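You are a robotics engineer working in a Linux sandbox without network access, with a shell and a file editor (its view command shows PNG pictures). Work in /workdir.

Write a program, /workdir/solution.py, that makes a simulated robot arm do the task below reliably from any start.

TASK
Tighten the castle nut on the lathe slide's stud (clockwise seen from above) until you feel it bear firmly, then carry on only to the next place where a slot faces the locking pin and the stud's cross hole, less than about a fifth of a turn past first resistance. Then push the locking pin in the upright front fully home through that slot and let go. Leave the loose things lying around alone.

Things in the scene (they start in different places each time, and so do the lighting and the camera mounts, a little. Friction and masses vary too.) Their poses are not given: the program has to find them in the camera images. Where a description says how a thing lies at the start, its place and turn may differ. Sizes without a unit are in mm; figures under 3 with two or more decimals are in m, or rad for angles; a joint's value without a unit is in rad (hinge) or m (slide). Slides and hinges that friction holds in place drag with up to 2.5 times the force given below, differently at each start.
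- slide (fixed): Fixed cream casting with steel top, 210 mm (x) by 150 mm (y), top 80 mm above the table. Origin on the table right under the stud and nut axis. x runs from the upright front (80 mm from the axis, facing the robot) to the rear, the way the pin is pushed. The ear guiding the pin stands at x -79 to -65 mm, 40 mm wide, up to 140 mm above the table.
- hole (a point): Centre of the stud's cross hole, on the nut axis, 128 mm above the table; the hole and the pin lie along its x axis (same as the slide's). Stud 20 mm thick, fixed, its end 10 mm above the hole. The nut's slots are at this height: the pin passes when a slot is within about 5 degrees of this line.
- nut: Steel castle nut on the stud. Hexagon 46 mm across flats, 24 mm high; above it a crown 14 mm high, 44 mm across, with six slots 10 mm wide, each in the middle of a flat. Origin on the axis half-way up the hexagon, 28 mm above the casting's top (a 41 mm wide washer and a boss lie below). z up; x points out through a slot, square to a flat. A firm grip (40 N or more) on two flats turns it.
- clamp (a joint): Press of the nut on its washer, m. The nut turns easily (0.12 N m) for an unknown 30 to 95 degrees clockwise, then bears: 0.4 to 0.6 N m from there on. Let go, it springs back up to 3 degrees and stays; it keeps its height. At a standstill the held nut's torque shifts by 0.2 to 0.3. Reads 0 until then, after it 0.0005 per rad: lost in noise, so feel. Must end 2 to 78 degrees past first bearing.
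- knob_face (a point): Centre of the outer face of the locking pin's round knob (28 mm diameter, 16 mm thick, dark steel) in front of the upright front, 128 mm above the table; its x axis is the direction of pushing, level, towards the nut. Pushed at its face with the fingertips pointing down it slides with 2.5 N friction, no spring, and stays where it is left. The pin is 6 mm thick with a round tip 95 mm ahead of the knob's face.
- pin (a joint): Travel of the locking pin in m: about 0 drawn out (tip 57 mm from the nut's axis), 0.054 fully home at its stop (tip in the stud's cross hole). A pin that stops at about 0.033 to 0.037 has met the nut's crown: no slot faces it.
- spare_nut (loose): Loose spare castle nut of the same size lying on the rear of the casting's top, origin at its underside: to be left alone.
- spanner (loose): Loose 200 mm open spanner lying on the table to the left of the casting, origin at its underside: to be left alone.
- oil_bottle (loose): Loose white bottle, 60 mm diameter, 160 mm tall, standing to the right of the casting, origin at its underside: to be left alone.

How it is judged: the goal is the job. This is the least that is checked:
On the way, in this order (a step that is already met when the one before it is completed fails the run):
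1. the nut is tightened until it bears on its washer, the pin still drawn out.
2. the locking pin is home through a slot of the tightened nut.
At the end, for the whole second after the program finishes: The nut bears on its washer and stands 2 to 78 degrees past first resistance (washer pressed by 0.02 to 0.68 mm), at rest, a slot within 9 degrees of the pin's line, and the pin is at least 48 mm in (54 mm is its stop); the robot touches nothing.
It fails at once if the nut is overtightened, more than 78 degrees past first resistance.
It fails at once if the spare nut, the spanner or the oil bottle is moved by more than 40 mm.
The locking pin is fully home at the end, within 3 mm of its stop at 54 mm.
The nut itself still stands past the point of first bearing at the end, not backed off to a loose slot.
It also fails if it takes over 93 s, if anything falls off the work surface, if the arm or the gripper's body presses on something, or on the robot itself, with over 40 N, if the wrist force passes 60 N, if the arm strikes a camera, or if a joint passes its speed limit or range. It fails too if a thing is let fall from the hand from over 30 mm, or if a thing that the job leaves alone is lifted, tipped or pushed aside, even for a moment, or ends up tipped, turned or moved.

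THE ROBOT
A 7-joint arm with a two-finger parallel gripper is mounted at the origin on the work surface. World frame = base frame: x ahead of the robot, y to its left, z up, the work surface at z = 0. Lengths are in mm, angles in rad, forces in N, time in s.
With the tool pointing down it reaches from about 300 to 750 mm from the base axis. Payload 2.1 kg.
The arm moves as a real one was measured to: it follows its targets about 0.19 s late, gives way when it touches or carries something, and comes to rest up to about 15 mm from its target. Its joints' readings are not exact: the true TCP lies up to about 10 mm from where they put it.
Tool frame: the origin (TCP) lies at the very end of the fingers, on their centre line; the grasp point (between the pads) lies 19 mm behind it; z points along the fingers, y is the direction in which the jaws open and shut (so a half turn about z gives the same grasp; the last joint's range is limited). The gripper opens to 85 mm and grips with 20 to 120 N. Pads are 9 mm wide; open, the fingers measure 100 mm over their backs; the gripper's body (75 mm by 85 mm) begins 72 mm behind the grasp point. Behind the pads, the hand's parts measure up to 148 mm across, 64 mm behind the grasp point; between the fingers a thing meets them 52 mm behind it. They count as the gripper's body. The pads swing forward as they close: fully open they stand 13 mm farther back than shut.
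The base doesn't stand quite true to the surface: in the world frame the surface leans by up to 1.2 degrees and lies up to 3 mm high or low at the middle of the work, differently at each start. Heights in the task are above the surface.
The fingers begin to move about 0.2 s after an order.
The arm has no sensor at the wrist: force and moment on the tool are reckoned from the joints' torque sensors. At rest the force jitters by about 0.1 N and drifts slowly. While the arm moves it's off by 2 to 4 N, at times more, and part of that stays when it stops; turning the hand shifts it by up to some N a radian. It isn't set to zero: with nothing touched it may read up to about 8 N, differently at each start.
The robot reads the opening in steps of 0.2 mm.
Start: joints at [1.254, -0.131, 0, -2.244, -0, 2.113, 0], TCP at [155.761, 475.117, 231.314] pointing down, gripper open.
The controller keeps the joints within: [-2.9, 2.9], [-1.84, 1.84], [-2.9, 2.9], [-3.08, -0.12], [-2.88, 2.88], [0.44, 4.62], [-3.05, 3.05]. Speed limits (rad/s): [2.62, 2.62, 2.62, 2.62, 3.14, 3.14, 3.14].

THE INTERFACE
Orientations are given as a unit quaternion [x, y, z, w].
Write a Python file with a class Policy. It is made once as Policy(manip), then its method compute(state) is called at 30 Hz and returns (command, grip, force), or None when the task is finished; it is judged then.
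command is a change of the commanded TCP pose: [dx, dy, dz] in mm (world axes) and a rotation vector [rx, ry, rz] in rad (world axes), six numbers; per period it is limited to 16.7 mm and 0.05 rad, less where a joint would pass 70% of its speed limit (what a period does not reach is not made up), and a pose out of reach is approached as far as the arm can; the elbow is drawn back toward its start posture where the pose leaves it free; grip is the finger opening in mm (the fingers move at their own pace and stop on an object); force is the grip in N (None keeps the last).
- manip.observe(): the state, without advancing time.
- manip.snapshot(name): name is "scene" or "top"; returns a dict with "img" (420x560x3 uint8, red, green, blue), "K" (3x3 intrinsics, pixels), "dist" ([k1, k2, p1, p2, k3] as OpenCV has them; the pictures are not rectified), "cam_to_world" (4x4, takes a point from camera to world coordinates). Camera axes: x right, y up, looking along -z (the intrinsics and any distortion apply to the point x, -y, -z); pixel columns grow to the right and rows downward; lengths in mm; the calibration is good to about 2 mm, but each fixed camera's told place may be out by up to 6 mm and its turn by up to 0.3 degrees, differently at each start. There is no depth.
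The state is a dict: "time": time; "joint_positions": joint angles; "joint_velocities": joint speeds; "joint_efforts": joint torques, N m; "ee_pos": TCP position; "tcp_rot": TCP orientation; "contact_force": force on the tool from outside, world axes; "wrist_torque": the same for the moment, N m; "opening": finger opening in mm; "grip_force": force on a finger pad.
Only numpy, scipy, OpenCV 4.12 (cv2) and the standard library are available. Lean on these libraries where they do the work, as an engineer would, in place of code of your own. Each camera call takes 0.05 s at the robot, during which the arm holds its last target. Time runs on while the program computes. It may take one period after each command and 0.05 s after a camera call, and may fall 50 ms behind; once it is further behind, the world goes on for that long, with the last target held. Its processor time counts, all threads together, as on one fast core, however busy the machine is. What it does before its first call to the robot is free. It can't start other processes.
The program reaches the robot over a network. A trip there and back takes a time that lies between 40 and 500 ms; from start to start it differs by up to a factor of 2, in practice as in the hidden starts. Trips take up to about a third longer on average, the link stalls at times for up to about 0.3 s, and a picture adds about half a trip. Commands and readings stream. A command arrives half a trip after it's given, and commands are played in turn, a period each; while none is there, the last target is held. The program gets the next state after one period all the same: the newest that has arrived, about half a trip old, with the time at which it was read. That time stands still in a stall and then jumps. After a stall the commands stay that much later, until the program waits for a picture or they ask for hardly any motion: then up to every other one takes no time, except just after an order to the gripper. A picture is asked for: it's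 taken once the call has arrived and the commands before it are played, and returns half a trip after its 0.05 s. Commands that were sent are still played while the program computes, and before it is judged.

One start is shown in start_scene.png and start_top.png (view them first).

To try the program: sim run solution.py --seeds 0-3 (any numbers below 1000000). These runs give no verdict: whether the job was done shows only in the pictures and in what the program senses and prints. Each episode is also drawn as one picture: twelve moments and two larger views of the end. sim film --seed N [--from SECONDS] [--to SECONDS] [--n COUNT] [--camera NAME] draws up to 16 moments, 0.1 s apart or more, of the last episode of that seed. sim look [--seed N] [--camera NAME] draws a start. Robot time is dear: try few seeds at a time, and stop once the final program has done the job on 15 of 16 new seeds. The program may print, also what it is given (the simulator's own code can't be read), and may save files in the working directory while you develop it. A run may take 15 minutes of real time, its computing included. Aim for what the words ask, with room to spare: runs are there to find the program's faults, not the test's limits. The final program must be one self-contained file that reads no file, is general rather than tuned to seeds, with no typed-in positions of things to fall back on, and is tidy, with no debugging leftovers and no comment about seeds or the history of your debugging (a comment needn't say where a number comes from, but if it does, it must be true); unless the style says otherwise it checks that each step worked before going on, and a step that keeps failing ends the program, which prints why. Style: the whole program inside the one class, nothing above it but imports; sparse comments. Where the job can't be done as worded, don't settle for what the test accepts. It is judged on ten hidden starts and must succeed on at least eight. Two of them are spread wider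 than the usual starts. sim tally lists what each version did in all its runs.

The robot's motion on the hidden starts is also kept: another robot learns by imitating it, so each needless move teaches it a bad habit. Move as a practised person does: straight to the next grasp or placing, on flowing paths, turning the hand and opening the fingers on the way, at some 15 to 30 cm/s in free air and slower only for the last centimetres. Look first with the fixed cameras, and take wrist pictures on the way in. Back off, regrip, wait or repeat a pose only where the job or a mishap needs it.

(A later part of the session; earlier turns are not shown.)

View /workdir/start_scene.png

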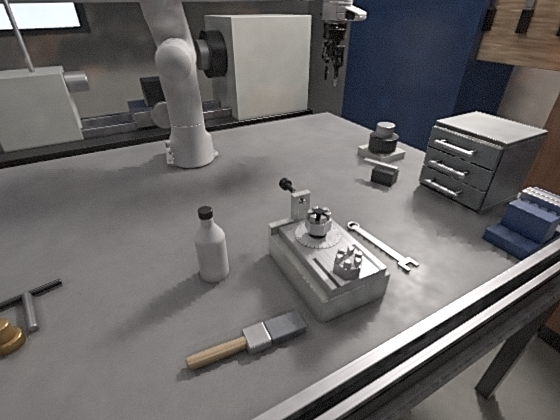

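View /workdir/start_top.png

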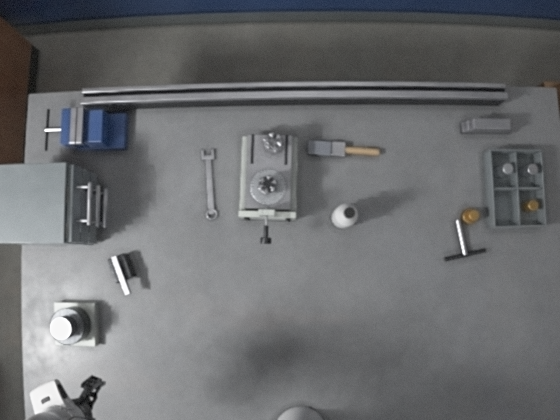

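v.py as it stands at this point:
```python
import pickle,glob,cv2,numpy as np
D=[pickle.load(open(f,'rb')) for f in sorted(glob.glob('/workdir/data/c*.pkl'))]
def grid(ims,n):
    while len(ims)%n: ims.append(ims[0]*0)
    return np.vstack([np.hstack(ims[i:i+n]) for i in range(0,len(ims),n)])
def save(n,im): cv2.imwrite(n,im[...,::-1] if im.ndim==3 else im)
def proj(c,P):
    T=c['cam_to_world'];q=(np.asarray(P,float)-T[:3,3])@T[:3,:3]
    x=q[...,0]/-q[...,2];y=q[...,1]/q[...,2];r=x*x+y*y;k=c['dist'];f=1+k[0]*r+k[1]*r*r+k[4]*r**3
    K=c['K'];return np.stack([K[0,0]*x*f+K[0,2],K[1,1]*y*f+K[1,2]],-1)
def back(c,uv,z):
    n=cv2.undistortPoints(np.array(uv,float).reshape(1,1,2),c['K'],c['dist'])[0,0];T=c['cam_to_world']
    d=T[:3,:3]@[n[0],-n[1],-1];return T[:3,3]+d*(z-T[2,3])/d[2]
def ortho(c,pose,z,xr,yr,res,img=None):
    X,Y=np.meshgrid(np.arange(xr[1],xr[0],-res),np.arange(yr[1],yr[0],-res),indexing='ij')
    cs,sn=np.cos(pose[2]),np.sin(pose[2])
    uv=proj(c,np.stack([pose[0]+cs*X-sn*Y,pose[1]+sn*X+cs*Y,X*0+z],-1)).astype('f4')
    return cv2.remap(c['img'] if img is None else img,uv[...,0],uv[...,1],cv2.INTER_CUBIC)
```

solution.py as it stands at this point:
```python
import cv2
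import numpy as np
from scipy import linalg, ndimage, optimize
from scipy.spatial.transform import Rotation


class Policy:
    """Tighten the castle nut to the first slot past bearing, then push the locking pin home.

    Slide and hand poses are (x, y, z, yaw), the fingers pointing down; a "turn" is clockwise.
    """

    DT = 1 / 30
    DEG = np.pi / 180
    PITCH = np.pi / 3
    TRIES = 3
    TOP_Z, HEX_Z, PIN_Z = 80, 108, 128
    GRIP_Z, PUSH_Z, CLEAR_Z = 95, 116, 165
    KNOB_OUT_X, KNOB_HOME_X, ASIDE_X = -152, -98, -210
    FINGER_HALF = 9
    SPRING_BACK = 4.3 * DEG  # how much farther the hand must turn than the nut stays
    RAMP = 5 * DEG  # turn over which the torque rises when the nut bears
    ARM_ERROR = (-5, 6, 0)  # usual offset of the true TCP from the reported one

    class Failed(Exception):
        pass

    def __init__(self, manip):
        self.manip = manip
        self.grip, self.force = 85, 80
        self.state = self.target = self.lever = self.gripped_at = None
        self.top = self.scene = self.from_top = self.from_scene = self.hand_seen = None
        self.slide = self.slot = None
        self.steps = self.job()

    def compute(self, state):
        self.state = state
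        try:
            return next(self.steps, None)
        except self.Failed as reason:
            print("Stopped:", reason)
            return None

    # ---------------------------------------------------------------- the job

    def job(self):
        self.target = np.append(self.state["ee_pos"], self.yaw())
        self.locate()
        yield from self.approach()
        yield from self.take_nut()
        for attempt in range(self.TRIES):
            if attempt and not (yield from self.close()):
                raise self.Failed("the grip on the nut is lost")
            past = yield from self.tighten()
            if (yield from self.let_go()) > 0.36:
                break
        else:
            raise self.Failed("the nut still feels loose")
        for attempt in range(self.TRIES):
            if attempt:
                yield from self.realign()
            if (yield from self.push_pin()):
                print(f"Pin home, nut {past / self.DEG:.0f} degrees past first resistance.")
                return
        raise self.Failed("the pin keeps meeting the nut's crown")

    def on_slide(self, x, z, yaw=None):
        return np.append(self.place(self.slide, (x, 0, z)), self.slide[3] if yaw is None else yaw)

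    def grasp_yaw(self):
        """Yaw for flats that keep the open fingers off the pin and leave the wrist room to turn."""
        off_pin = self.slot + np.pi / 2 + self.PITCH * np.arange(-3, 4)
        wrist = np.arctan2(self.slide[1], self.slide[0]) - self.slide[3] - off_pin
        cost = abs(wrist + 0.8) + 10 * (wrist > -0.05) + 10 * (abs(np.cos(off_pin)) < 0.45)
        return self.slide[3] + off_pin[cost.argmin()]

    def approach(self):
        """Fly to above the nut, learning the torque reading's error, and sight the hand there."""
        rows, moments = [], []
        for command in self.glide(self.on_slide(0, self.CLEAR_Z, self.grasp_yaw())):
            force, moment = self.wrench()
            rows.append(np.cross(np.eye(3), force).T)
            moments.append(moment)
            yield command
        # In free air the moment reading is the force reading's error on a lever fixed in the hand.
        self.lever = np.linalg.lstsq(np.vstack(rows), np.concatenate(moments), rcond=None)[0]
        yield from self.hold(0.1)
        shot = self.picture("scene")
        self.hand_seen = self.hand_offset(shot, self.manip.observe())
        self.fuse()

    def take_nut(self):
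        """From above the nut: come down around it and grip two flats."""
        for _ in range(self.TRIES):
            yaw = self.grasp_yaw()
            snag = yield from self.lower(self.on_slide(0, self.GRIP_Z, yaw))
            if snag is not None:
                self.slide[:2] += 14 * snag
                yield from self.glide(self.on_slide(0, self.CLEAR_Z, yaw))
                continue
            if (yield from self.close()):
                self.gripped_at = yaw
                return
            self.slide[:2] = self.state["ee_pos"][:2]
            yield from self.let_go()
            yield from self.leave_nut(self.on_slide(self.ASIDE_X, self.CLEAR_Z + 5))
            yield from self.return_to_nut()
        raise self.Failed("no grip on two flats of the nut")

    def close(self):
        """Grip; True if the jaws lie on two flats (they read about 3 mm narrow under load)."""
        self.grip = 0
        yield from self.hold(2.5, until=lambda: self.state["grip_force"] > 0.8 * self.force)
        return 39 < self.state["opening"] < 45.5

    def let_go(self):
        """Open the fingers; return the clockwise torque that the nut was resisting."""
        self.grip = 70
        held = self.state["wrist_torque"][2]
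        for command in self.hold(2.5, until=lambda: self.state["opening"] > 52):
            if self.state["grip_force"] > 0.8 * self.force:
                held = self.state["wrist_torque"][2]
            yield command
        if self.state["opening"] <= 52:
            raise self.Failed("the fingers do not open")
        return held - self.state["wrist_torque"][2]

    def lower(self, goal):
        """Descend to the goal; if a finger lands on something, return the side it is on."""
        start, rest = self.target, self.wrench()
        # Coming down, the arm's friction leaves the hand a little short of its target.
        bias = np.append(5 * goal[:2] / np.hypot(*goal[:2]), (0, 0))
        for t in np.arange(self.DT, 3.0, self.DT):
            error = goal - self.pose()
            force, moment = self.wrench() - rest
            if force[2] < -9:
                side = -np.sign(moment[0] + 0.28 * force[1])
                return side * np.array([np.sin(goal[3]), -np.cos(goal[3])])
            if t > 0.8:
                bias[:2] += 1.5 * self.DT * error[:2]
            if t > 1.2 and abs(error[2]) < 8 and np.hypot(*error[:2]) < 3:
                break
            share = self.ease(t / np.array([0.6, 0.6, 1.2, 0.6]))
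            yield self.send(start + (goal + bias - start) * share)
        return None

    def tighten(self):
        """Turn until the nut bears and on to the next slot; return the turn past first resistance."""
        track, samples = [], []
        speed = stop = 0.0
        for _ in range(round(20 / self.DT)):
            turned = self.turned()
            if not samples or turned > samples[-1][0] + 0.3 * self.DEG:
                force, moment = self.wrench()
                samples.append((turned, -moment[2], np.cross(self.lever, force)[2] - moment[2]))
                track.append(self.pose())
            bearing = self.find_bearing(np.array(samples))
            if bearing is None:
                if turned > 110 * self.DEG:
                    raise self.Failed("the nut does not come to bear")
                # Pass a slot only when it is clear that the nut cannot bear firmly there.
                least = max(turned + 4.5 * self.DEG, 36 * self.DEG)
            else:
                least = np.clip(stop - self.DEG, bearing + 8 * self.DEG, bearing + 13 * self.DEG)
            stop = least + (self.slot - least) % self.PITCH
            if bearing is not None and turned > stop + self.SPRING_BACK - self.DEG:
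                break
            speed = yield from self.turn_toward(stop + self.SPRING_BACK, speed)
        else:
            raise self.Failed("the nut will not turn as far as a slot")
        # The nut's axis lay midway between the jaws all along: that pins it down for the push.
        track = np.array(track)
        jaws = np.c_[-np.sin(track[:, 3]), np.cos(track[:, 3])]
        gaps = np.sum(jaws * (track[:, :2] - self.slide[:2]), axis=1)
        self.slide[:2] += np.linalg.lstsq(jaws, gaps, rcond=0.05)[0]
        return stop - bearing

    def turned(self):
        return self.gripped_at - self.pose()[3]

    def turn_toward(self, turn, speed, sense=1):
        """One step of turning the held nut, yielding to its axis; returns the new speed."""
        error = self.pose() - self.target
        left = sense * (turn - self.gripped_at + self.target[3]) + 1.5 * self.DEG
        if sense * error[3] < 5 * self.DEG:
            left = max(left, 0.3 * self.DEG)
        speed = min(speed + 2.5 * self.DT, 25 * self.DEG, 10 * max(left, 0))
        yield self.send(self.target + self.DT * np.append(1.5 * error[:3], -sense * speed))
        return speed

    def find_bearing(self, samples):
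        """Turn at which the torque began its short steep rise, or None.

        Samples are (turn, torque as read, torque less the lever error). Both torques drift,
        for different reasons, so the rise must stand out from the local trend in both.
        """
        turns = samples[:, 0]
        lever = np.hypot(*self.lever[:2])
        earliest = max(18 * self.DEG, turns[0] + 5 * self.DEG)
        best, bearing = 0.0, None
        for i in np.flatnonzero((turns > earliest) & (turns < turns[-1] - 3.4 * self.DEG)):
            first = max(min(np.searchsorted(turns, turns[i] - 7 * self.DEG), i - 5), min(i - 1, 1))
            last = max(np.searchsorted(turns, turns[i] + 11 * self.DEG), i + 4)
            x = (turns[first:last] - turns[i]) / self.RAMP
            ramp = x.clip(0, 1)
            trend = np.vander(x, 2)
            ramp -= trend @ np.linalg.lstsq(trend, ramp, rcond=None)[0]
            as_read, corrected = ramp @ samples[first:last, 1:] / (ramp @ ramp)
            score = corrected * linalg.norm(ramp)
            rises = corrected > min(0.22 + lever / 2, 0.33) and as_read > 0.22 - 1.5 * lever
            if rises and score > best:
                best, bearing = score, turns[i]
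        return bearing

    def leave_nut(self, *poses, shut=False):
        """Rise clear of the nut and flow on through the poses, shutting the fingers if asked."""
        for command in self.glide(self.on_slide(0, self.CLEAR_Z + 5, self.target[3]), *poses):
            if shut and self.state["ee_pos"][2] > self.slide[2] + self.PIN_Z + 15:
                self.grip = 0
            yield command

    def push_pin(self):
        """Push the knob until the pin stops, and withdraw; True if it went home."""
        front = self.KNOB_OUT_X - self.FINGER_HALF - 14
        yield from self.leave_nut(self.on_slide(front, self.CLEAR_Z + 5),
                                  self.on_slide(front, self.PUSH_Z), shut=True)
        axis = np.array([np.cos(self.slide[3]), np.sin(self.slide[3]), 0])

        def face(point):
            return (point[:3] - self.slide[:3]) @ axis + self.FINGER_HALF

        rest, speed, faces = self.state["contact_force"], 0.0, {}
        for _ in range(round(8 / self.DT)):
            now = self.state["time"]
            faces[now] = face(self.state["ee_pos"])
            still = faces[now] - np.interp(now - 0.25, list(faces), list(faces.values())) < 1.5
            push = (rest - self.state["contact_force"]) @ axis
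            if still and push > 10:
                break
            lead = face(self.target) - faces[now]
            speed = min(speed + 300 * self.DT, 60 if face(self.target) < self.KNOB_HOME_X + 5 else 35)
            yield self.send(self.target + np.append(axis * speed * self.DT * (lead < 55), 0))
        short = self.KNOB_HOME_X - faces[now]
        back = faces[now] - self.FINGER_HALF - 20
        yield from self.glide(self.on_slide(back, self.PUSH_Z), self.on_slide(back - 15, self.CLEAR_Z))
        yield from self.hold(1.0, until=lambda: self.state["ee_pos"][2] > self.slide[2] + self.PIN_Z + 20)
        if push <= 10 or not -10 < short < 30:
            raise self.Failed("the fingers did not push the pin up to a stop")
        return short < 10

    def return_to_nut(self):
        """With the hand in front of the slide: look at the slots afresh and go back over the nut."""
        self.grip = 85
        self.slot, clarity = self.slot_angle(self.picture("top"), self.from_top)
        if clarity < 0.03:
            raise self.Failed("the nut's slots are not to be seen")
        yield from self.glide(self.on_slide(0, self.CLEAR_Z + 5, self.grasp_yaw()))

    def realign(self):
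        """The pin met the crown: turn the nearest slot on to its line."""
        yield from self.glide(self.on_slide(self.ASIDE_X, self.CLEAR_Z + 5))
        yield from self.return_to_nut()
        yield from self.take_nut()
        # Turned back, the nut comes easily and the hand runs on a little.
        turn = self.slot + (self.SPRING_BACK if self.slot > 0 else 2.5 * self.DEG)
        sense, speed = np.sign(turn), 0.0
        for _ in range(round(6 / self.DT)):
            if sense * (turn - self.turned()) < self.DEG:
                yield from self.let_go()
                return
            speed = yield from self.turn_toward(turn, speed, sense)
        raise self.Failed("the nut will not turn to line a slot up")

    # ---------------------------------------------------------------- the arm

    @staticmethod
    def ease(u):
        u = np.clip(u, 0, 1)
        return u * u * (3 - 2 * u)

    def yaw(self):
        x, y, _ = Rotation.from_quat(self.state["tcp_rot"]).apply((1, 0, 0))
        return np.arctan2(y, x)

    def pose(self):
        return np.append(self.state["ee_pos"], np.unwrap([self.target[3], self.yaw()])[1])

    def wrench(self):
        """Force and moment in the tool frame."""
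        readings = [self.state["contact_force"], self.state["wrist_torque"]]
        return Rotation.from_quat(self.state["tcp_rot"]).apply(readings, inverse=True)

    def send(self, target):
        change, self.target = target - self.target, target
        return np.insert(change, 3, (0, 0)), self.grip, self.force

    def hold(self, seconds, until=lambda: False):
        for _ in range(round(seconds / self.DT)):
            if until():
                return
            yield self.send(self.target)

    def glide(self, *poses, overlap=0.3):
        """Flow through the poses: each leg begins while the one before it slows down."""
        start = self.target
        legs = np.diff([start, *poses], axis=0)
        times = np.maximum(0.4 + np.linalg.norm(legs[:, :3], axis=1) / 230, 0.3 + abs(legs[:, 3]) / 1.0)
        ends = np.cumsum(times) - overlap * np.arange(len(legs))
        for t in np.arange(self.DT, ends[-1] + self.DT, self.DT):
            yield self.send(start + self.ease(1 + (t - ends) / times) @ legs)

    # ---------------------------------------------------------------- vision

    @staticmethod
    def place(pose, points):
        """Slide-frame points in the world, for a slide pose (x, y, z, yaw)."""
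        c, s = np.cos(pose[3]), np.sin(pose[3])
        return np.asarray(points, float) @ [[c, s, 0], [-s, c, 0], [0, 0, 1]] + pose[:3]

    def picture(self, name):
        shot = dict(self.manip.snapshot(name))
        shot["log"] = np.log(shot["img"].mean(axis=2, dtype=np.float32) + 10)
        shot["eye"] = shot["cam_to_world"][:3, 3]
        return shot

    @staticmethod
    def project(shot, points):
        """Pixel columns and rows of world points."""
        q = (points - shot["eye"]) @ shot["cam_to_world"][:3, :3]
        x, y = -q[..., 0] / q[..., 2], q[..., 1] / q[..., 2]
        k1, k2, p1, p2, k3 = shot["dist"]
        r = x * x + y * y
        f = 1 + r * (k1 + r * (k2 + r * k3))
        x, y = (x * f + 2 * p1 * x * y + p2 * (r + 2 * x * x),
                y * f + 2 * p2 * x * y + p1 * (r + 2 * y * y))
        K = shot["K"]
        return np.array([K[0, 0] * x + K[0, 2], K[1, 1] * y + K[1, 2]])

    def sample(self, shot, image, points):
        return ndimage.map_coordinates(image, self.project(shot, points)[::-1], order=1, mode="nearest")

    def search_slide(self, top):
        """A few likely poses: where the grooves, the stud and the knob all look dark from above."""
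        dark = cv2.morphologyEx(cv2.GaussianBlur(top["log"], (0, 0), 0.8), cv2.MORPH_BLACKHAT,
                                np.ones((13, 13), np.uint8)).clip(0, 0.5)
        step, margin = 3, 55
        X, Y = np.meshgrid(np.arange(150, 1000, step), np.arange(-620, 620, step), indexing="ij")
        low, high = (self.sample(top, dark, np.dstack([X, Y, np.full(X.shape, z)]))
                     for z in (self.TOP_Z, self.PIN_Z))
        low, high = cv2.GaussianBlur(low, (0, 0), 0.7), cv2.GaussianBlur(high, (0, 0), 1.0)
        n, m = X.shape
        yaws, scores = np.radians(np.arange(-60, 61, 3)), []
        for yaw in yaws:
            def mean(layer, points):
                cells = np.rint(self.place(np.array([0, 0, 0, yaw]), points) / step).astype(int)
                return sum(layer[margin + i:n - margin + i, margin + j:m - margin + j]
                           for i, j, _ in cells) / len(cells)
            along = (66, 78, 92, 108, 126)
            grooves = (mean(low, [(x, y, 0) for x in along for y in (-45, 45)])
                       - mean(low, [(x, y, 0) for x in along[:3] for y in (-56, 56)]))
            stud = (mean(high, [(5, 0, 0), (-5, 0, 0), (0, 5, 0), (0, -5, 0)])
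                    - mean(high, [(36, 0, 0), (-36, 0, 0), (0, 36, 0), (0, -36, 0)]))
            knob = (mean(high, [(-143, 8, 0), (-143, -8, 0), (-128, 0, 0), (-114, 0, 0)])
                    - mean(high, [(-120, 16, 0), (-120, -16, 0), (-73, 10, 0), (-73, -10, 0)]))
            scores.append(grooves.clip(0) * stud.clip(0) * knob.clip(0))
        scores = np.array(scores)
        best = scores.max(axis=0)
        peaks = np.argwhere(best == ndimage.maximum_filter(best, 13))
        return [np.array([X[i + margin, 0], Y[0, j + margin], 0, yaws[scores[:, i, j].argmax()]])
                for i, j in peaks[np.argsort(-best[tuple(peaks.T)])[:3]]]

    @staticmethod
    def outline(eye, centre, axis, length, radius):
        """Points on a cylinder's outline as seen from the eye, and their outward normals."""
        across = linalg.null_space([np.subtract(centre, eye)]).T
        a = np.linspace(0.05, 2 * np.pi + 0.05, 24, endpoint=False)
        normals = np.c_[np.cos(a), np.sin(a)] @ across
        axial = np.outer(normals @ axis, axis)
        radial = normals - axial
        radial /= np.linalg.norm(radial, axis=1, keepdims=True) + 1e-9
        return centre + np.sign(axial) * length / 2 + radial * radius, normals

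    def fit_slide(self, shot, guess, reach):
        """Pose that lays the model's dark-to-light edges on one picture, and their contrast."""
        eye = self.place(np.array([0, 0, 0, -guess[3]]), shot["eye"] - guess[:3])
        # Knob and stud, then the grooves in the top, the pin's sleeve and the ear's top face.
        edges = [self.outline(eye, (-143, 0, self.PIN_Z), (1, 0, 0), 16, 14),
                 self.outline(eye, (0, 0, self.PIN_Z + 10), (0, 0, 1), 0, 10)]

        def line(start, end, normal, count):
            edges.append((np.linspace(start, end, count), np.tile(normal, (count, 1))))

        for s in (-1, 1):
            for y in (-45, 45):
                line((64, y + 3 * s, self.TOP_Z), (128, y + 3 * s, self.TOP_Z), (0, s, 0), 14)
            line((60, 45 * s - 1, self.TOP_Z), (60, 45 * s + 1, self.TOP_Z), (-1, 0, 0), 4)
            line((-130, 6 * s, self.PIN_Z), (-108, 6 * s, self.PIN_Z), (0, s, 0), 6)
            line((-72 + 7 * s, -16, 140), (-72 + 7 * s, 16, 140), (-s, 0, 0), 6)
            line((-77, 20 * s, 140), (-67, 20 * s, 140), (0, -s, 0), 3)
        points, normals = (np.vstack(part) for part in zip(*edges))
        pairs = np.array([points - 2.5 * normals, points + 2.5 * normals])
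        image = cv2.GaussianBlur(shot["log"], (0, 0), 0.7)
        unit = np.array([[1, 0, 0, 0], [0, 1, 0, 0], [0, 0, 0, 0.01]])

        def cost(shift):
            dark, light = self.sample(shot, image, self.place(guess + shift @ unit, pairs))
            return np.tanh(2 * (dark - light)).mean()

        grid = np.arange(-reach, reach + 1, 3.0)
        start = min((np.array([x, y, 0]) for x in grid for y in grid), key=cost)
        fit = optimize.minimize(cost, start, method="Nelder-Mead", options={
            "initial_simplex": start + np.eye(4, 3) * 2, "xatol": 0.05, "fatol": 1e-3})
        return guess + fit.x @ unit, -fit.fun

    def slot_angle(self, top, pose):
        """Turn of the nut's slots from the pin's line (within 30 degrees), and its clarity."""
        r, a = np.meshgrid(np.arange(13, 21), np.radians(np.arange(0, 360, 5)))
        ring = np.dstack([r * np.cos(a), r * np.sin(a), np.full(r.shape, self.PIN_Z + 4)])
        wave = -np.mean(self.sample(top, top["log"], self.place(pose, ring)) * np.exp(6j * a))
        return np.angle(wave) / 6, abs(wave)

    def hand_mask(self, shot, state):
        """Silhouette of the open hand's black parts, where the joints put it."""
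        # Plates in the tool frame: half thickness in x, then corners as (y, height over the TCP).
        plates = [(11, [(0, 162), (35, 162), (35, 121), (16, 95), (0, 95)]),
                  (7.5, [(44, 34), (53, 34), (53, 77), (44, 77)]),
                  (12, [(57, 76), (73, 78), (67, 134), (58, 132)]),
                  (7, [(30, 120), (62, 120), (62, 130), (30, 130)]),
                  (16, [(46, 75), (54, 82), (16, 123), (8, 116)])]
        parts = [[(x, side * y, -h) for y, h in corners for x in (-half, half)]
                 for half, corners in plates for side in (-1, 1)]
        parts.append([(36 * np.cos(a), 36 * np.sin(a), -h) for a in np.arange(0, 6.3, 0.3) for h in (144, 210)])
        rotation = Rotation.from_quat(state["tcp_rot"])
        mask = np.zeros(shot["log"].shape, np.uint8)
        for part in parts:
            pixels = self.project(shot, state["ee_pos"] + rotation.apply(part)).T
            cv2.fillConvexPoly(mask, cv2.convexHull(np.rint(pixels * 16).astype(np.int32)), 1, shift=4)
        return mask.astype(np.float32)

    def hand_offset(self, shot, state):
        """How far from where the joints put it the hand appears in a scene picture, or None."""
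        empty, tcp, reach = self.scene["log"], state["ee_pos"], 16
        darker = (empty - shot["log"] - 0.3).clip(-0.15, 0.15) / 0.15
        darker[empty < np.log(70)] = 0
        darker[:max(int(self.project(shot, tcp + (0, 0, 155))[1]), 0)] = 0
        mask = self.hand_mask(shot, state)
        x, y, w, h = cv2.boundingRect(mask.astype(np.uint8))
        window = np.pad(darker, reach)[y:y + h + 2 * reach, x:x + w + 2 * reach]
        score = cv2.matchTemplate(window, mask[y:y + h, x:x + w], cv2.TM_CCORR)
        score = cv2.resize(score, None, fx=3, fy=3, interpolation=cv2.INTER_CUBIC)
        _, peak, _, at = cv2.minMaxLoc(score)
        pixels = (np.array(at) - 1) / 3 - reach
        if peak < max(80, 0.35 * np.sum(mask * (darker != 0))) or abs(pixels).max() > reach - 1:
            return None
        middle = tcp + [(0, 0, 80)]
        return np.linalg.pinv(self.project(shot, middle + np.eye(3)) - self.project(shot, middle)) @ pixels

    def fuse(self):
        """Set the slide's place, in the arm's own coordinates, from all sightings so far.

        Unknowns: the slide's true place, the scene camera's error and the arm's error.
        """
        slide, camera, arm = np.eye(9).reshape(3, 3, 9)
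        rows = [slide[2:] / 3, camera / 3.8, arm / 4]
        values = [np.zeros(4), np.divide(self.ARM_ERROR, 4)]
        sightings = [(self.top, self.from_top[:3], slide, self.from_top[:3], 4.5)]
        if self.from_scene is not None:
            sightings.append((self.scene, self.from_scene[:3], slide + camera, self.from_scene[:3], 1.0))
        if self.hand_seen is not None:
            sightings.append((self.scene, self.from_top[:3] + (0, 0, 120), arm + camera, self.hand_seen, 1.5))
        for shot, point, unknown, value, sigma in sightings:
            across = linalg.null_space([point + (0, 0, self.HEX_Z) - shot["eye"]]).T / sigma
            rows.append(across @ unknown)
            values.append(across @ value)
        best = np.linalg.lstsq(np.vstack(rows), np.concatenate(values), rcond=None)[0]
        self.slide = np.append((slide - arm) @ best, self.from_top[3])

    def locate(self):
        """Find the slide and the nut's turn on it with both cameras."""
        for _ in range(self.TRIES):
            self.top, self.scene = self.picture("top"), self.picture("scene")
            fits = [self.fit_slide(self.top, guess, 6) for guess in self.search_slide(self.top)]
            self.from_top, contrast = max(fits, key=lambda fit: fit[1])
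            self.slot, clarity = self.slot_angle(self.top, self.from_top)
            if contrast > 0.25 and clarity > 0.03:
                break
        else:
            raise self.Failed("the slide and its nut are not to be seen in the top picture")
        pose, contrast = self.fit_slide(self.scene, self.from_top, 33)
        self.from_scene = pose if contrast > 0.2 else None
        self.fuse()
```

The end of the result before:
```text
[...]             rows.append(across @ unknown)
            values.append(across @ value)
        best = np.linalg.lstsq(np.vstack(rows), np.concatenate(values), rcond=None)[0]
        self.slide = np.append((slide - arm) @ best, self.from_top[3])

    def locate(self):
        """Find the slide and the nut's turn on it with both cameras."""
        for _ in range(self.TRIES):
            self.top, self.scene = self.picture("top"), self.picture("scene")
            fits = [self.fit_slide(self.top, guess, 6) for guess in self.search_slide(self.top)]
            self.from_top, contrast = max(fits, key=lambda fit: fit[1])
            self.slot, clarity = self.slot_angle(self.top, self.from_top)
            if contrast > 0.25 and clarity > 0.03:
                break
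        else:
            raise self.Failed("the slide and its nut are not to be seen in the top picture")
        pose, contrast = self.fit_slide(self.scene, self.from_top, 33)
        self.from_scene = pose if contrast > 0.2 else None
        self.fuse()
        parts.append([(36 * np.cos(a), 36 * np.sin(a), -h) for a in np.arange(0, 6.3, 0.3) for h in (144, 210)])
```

```bash
cd /workdir; cp solution.py prev.py; python3 - <<'E'
def rep(s,a,b):
    assert s.count(a)==1,a
    return s.replace(a,b)
s=open('solution.py').read()
a=s.index('        q = (points - shot["eye"])');b=s.index("    def sample(")
s=s[:a]+'''        local = (points - shot["eye"]) @ shot["cam_to_world"][:3, :3] * (1, -1, -1)
        pixels, _ = cv2.projectPoints(local.reshape(-1, 3), np.zeros(3), np.zeros(3), shot["K"], shot["dist"])
        return pixels.T.reshape(2, *local.shape[:-1])

'''+s[b:]
s=rep(s,"        parts.append([(36 * np.cos(a), 36 * np.sin(a), -h) for a in np.arange(0, 6.3, 0.3) for h in (144, 210)])","        parts.append([(36 * np.cos(a), 36 * np.sin(a), -h)\n                      for a in np.arange(0, 6.3, 0.3) for h in (144, 210)])")
s=rep(s,"""            if bearing is None:
                if turned > 110""","""            # Aim at the first slot that is, or could still prove, 8 degrees or more past bearing.
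            if bearing is None:
                if turned > 110""")
s=rep(s,"                # Pass a slot only when it is clear that the nut cannot bear firmly there.\n","")
open('solution.py','w').write(s)
E
cat > t15.py <<'E'
from v import *
import time,prev,solution,t9
for d in D[:6]:
    r=[]
    for m in(prev,solution):
        o=m.Policy(type('M',(),{'snapshot':lambda s,n:d[n]})());t=time.process_time();o.locate();r.append((o.slide,o.slot,time.process_time()-t))
    print(abs(r[0][0]-r[1][0]).max(),r[0][1]-r[1][1],r[0][2],r[1][2])
for e,c,st in t9.cases()[4:8]:
    r=[]
    for m in(prev,solution): o=m.Policy(None);o.scene=e;r.append(o.hand_offset(c,st))
    print(r)
E
python3 t15.py
```

```text
0.0 0.0 0.10921404199999996 0.1917830760000001
0.0 0.0 0.09903639799999997 0.17796784900000007
0.0 0.0 0.09702063699999997 0.18291644099999993
0.0 0.0 0.09678436700000015 0.18319550099999993
0.0 0.0 0.09537235700000002 0.1894652109999999
0.0 0.0 0.10234575999999995 0.19386983400000002
[array([ 1.8,  0.1, -5. ]), array([ 1.8,  0.1, -5. ])]
[array([1. , 3.1, 2.9]), array([1. , 3.1, 2.9])]
[array([-0.5,  1. ,  2. ]), array([-0.5,  1. ,  2. ])]
[array([-0.6,  2.5,  4.5]), array([-0.6,  2.5,  4.5])]
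```

```bash
cd /workdir; sim run solution.py --seeds 100-107
```

```text
seed 100: ran (21.19 s, 0.23 s of it while the program computed)
  peaks (forces smoothed over 0.04 s; joint_speed as a share of its limit): {'wrist_N': 15.23, 'joint_speed': 0.38}
  printed:
    Pin home, nut 65 degrees past first resistance.
seed 101: ran (17.16 s, 0.21 s of it while the program computed)
  peaks (forces smoothed over 0.04 s; joint_speed as a share of its limit): {'wrist_N': 16.42, 'joint_speed': 0.31}
  printed:
    Pin home, nut 18 degrees past first resistance.
seed 102: ran (16.56 s, 0.22 s of it while the program computed)
  peaks (forces smoothed over 0.04 s; joint_speed as a share of its limit): {'wrist_N': 15.48, 'joint_speed': 0.43}
  printed:
    Pin home, nut 13 degrees past first resistance.
seed 103: ran (19.34 s, 0.23 s of it while the program computed)
  peaks (forces smoothed over 0.04 s; joint_speed as a share of its limit): {'wrist_N': 17.48, 'joint_speed': 0.44}
  printed:
    Pin home, nut 14 degrees past first resistance.
seed 104: ran (17.75 s, 0.17 s of it while the program computed)
  peaks (forces smoothed over 0.04 s; joint_speed as a share of its limit): {'wrist_N': 17.06, 'joint_speed': 0.27}
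  printed:
    Pin home, nut 11 degrees past first resistance.
seed 105: ran (20.33 s, 0.15 s of it while the program computed)
  peaks (forces smoothed over 0.04 s; joint_speed as a share of its limit): {'wrist_N': 21.17, 'joint_speed': 0.38}
  printed:
    Pin home, nut 56 degrees past first resistance.
seed 106: ran (22.86 s, 0.15 s of it while the program computed)
  peaks (forces smoothed over 0.04 s; joint_speed as a share of its limit): {'wrist_N': 17.8, 'joint_speed': 0.41}
  printed:
    Pin home, nut 63 degrees past first resistance.
seed 107: ran (20.09 s, 0.2 s of it while the program computed)
  peaks (forces smoothed over 0.04 s; joint_speed as a share of its limit): {'wrist_N': 16.22, 'joint_speed': 0.42}
  printed:
    Pin home, nut 41 degrees past first resistance.
seed 100 drawn, picture: /workdir/pics/film_44_100.png
seed 101 drawn, picture: /workdir/pics/film_44_101.png
seed 102 drawn, picture: /workdir/pics/film_44_102.png
seed 103 drawn, picture: /workdir/pics/film_44_103.png
seed 104 drawn, picture: /workdir/pics/film_44_104.png
seed 105 drawn, picture: /workdir/pics/film_44_105.png
seed 106 drawn, picture: /workdir/pics/film_44_106.png
seed 107 drawn, picture: /workdir/pics/film_44_107.png
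8 run
```

```bash
cd /workdir; sim run solution.py --seeds 108-115; python3 - <<'E'
import cv2,glob,numpy as np
fs=sorted(glob.glob('pics/film_*_1[01][0-9].png'),key=lambda f:f[-7:])
ims=[cv2.imread(f) for f in fs];print(fs,ims[0].shape)
def cat(L): return np.vstack([np.hstack(L[i:i+4]) for i in range(0,len(L),4)])
cv2.imwrite('a.png',cat([cv2.resize(i[675+130:675+380,600+160:600+480],None,fx=1.55,fy=1.55,interpolation=cv2.INTER_CUBIC) for i in ims]))
cv2.imwrite('b.png',cat([cv2.resize(i[675+110:675+300,130:450],None,fx=1.55,fy=1.55,interpolation=cv2.INTER_CUBIC) for i in ims]))
E
```

View /workdir/a.png

View /workdir/pics/film_44_106.png

```text
seed 108: ran (21.52 s, 0.22 s of it while the program computed)
  peaks (forces smoothed over 0.04 s; joint_speed as a share of its limit): {'wrist_N': 16.39, 'joint_speed': 0.4}
  printed:
    Pin home, nut 67 degrees past first resistance.
seed 109: ran (18.74 s, 0.23 s of it while the program computed)
  peaks (forces smoothed over 0.04 s; joint_speed as a share of its limit): {'wrist_N': 20.22, 'joint_speed': 0.35}
  printed:
    Pin home, nut 35 degrees past first resistance.
seed 110: ran (21.87 s, 0.22 s of it while the program computed)
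  peaks (forces smoothed over 0.04 s; joint_speed as a share of its limit): {'wrist_N': 17.98, 'joint_speed': 0.39}
  printed:
    Pin home, nut 61 degrees past first resistance.
seed 111: ran (17.88 s, 0.2 s of it while the program computed)
  peaks (forces smoothed over 0.04 s; joint_speed as a share of its limit): {'wrist_N': 18.48, 'joint_speed': 0.35}
  printed:
    Pin home, nut 23 degrees past first resistance.
seed 112: ran (20.41 s, 0.17 s of it while the program computed)
  peaks (forces smoothed over 0.04 s; joint_speed as a share of its limit): {'wrist_N': 15.52, 'joint_speed': 0.36}
  printed:
    Pin home, nut 50 degrees past first resistance.
seed 113: ran (17.52 s, 0.16 s of it while the program computed)
  peaks (forces smoothed over 0.04 s; joint_speed as a share of its limit): {'wrist_N': 16.09, 'joint_speed': 0.3}
  printed:
    Pin home, nut 13 degrees past first resistance.
seed 114: ran (19.6 s, 0.2 s of it while the program computed)
  peaks (forces smoothed over 0.04 s; joint_speed as a share of its limit): {'wrist_N': 17.97, 'joint_speed': 0.42}
  printed:
    Pin home, nut 55 degrees past first resistance.
seed 115: ran (20.6 s, 0.2 s of it while the program computed)
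  peaks (forces smoothed over 0.04 s; joint_speed as a share of its limit): {'wrist_N': 16.18, 'joint_speed': 0.42}
  printed:
    Pin home, nut 52 degrees past first resistance.
seed 108 drawn, picture: /workdir/pics/film_52_108.png
seed 109 drawn, picture: /workdir/pics/film_52_109.png
seed 110 drawn, picture: /workdir/pics/film_52_110.png
seed 111 drawn, picture: /workdir/pics/film_52_111.png
seed 112 drawn, picture: /workdir/pics/film_52_112.png
seed 113 drawn, picture: /workdir/pics/film_52_113.png
seed 114 drawn, picture: /workdir/pics/film_52_114.png
seed 115 drawn, picture: /workdir/pics/film_52_115.png
8 run
['pics/film_44_100.png', 'pics/film_44_101.png', 'pics/film_44_102.png', 'pics/film_44_103.png', 'pics/film_44_104.png', 'pics/film_44_105.png', 'pics/film_44_106.png', 'pics/film_44_107.png', 'pics/film_52_108.png', 'pics/film_52_109.png', 'pics/film_52_110.png', 'pics/film_52_111.png', 'pics/film_52_112.png', 'pics/film_52_113.png', 'pics/film_52_114.png', 'pics/film_52_115.png'] (1125, 1200, 3)
```

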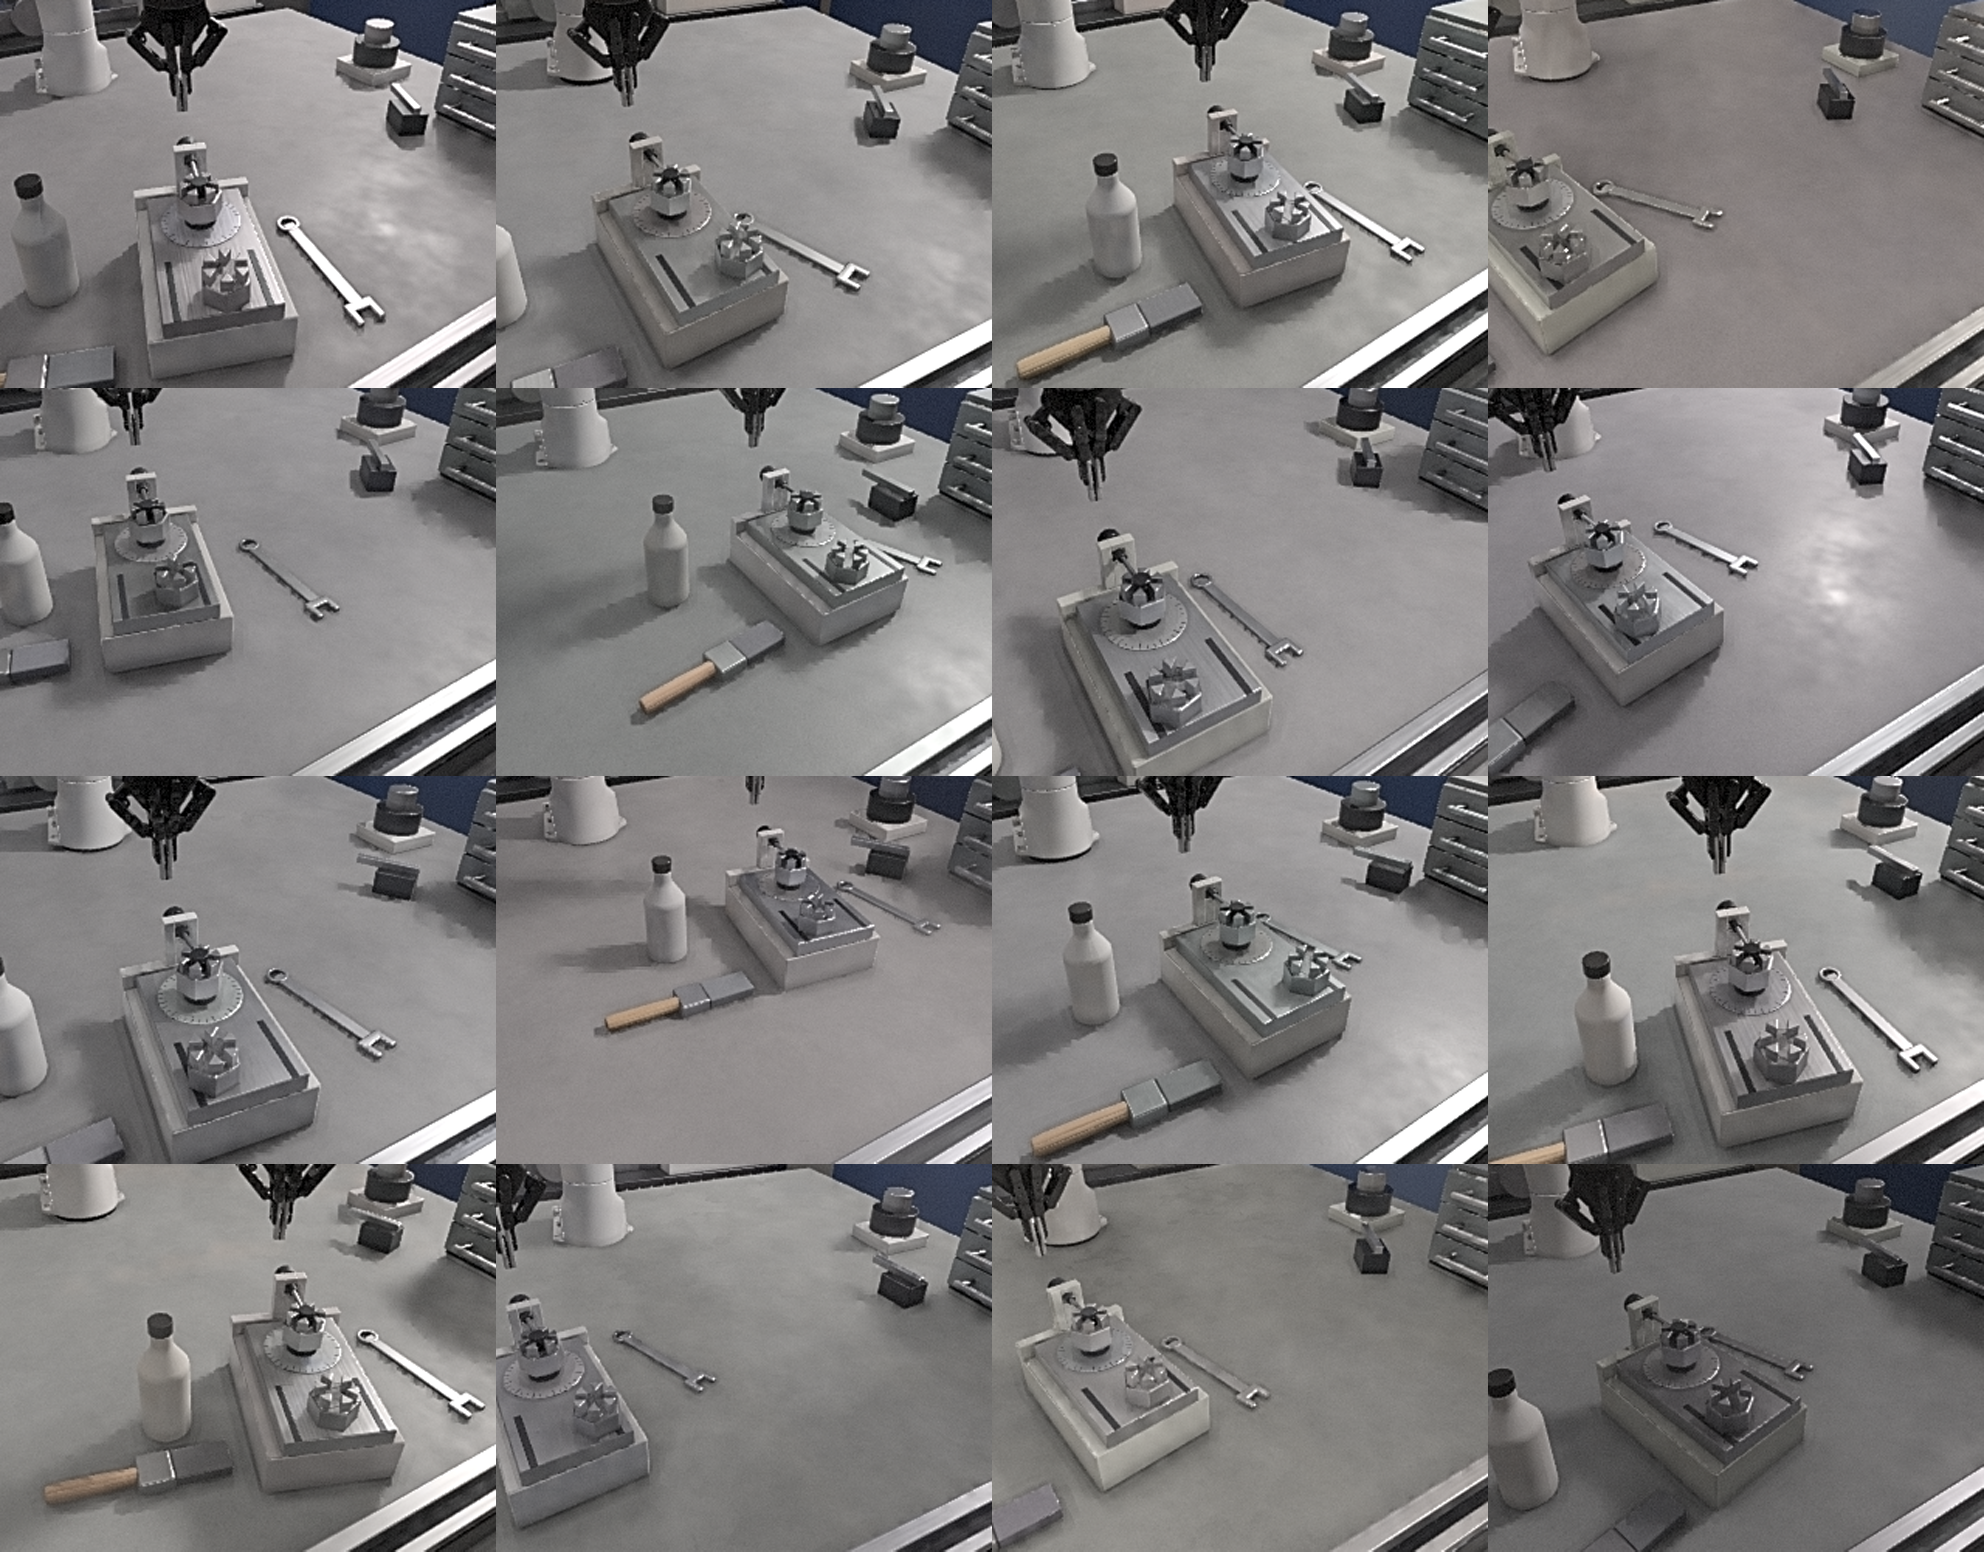

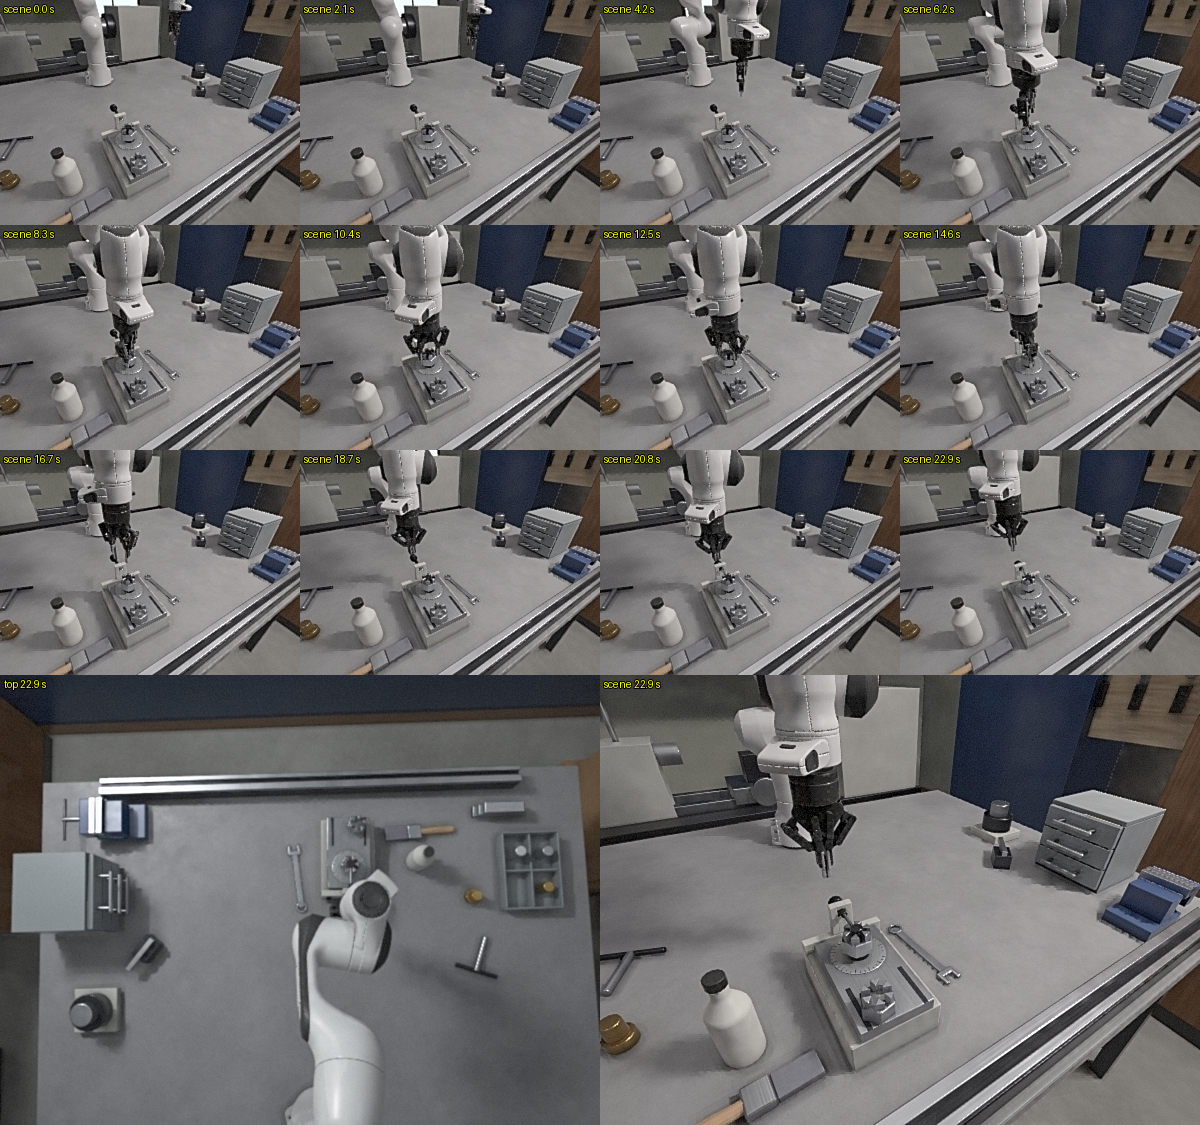

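View /workdir/pics/film_44_103.png

```bash
cd /workdir; sim tally; grep -n "print\|open(\|seed" solution.py
```

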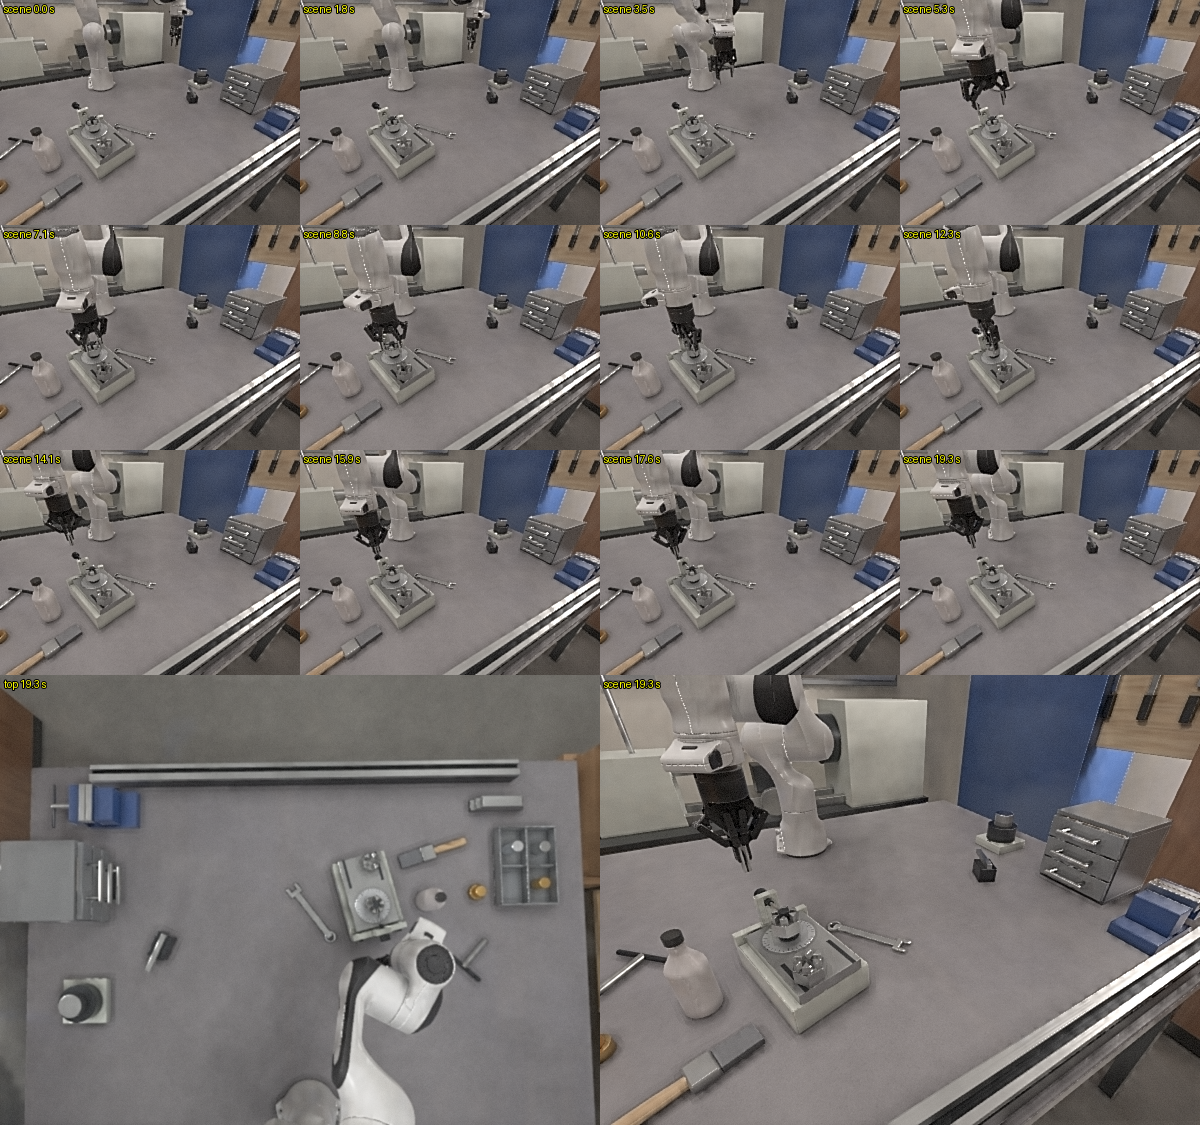

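```text
version 1, cap.py: 12 runs, on seeds 0-11; peak wrist force 0 N, highest fall 0 mm, largest shift of a thing to be left alone 0 mm
version 2, exp.py: 2 runs, on seeds 0-1; peak wrist force 11 N, highest fall 0 mm, largest shift of a thing to be left alone 0 mm
version 3, exp.py: 4 runs, on seeds 2-5; peak wrist force 25 N, highest fall 0 mm, largest shift of a thing to be left alone 0 mm
version 4, exp.py: 6 runs, on seeds 4-9; peak wrist force 20 N, highest fall 0 mm, largest shift of a thing to be left alone 0 mm
version 5, fault.py: 4 runs, on seeds 2-4,6; peak wrist force 20 N, highest fall 0 mm, largest shift of a thing to be left alone 0 mm
version 6, exp.py: 6 runs, on seeds 10-15; peak wrist force 18 N, highest fall 0 mm, largest shift of a thing to be left alone 0 mm
version 7, fault.py: 2 runs, on seeds 3,6; peak wrist force 18 N, highest fall 0 mm, largest shift of a thing to be left alone 0 mm
version 8, solution.py as it stands: 16 runs, on seeds 100-115; peak wrist force 21 N, highest fall 0 mm, largest shift of a thing to be left alone 0 mm
41:            print("Stopped:", reason)
63:                print(f"Pin home, nut {past / self.DEG:.0f} degrees past first resistance.")
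```

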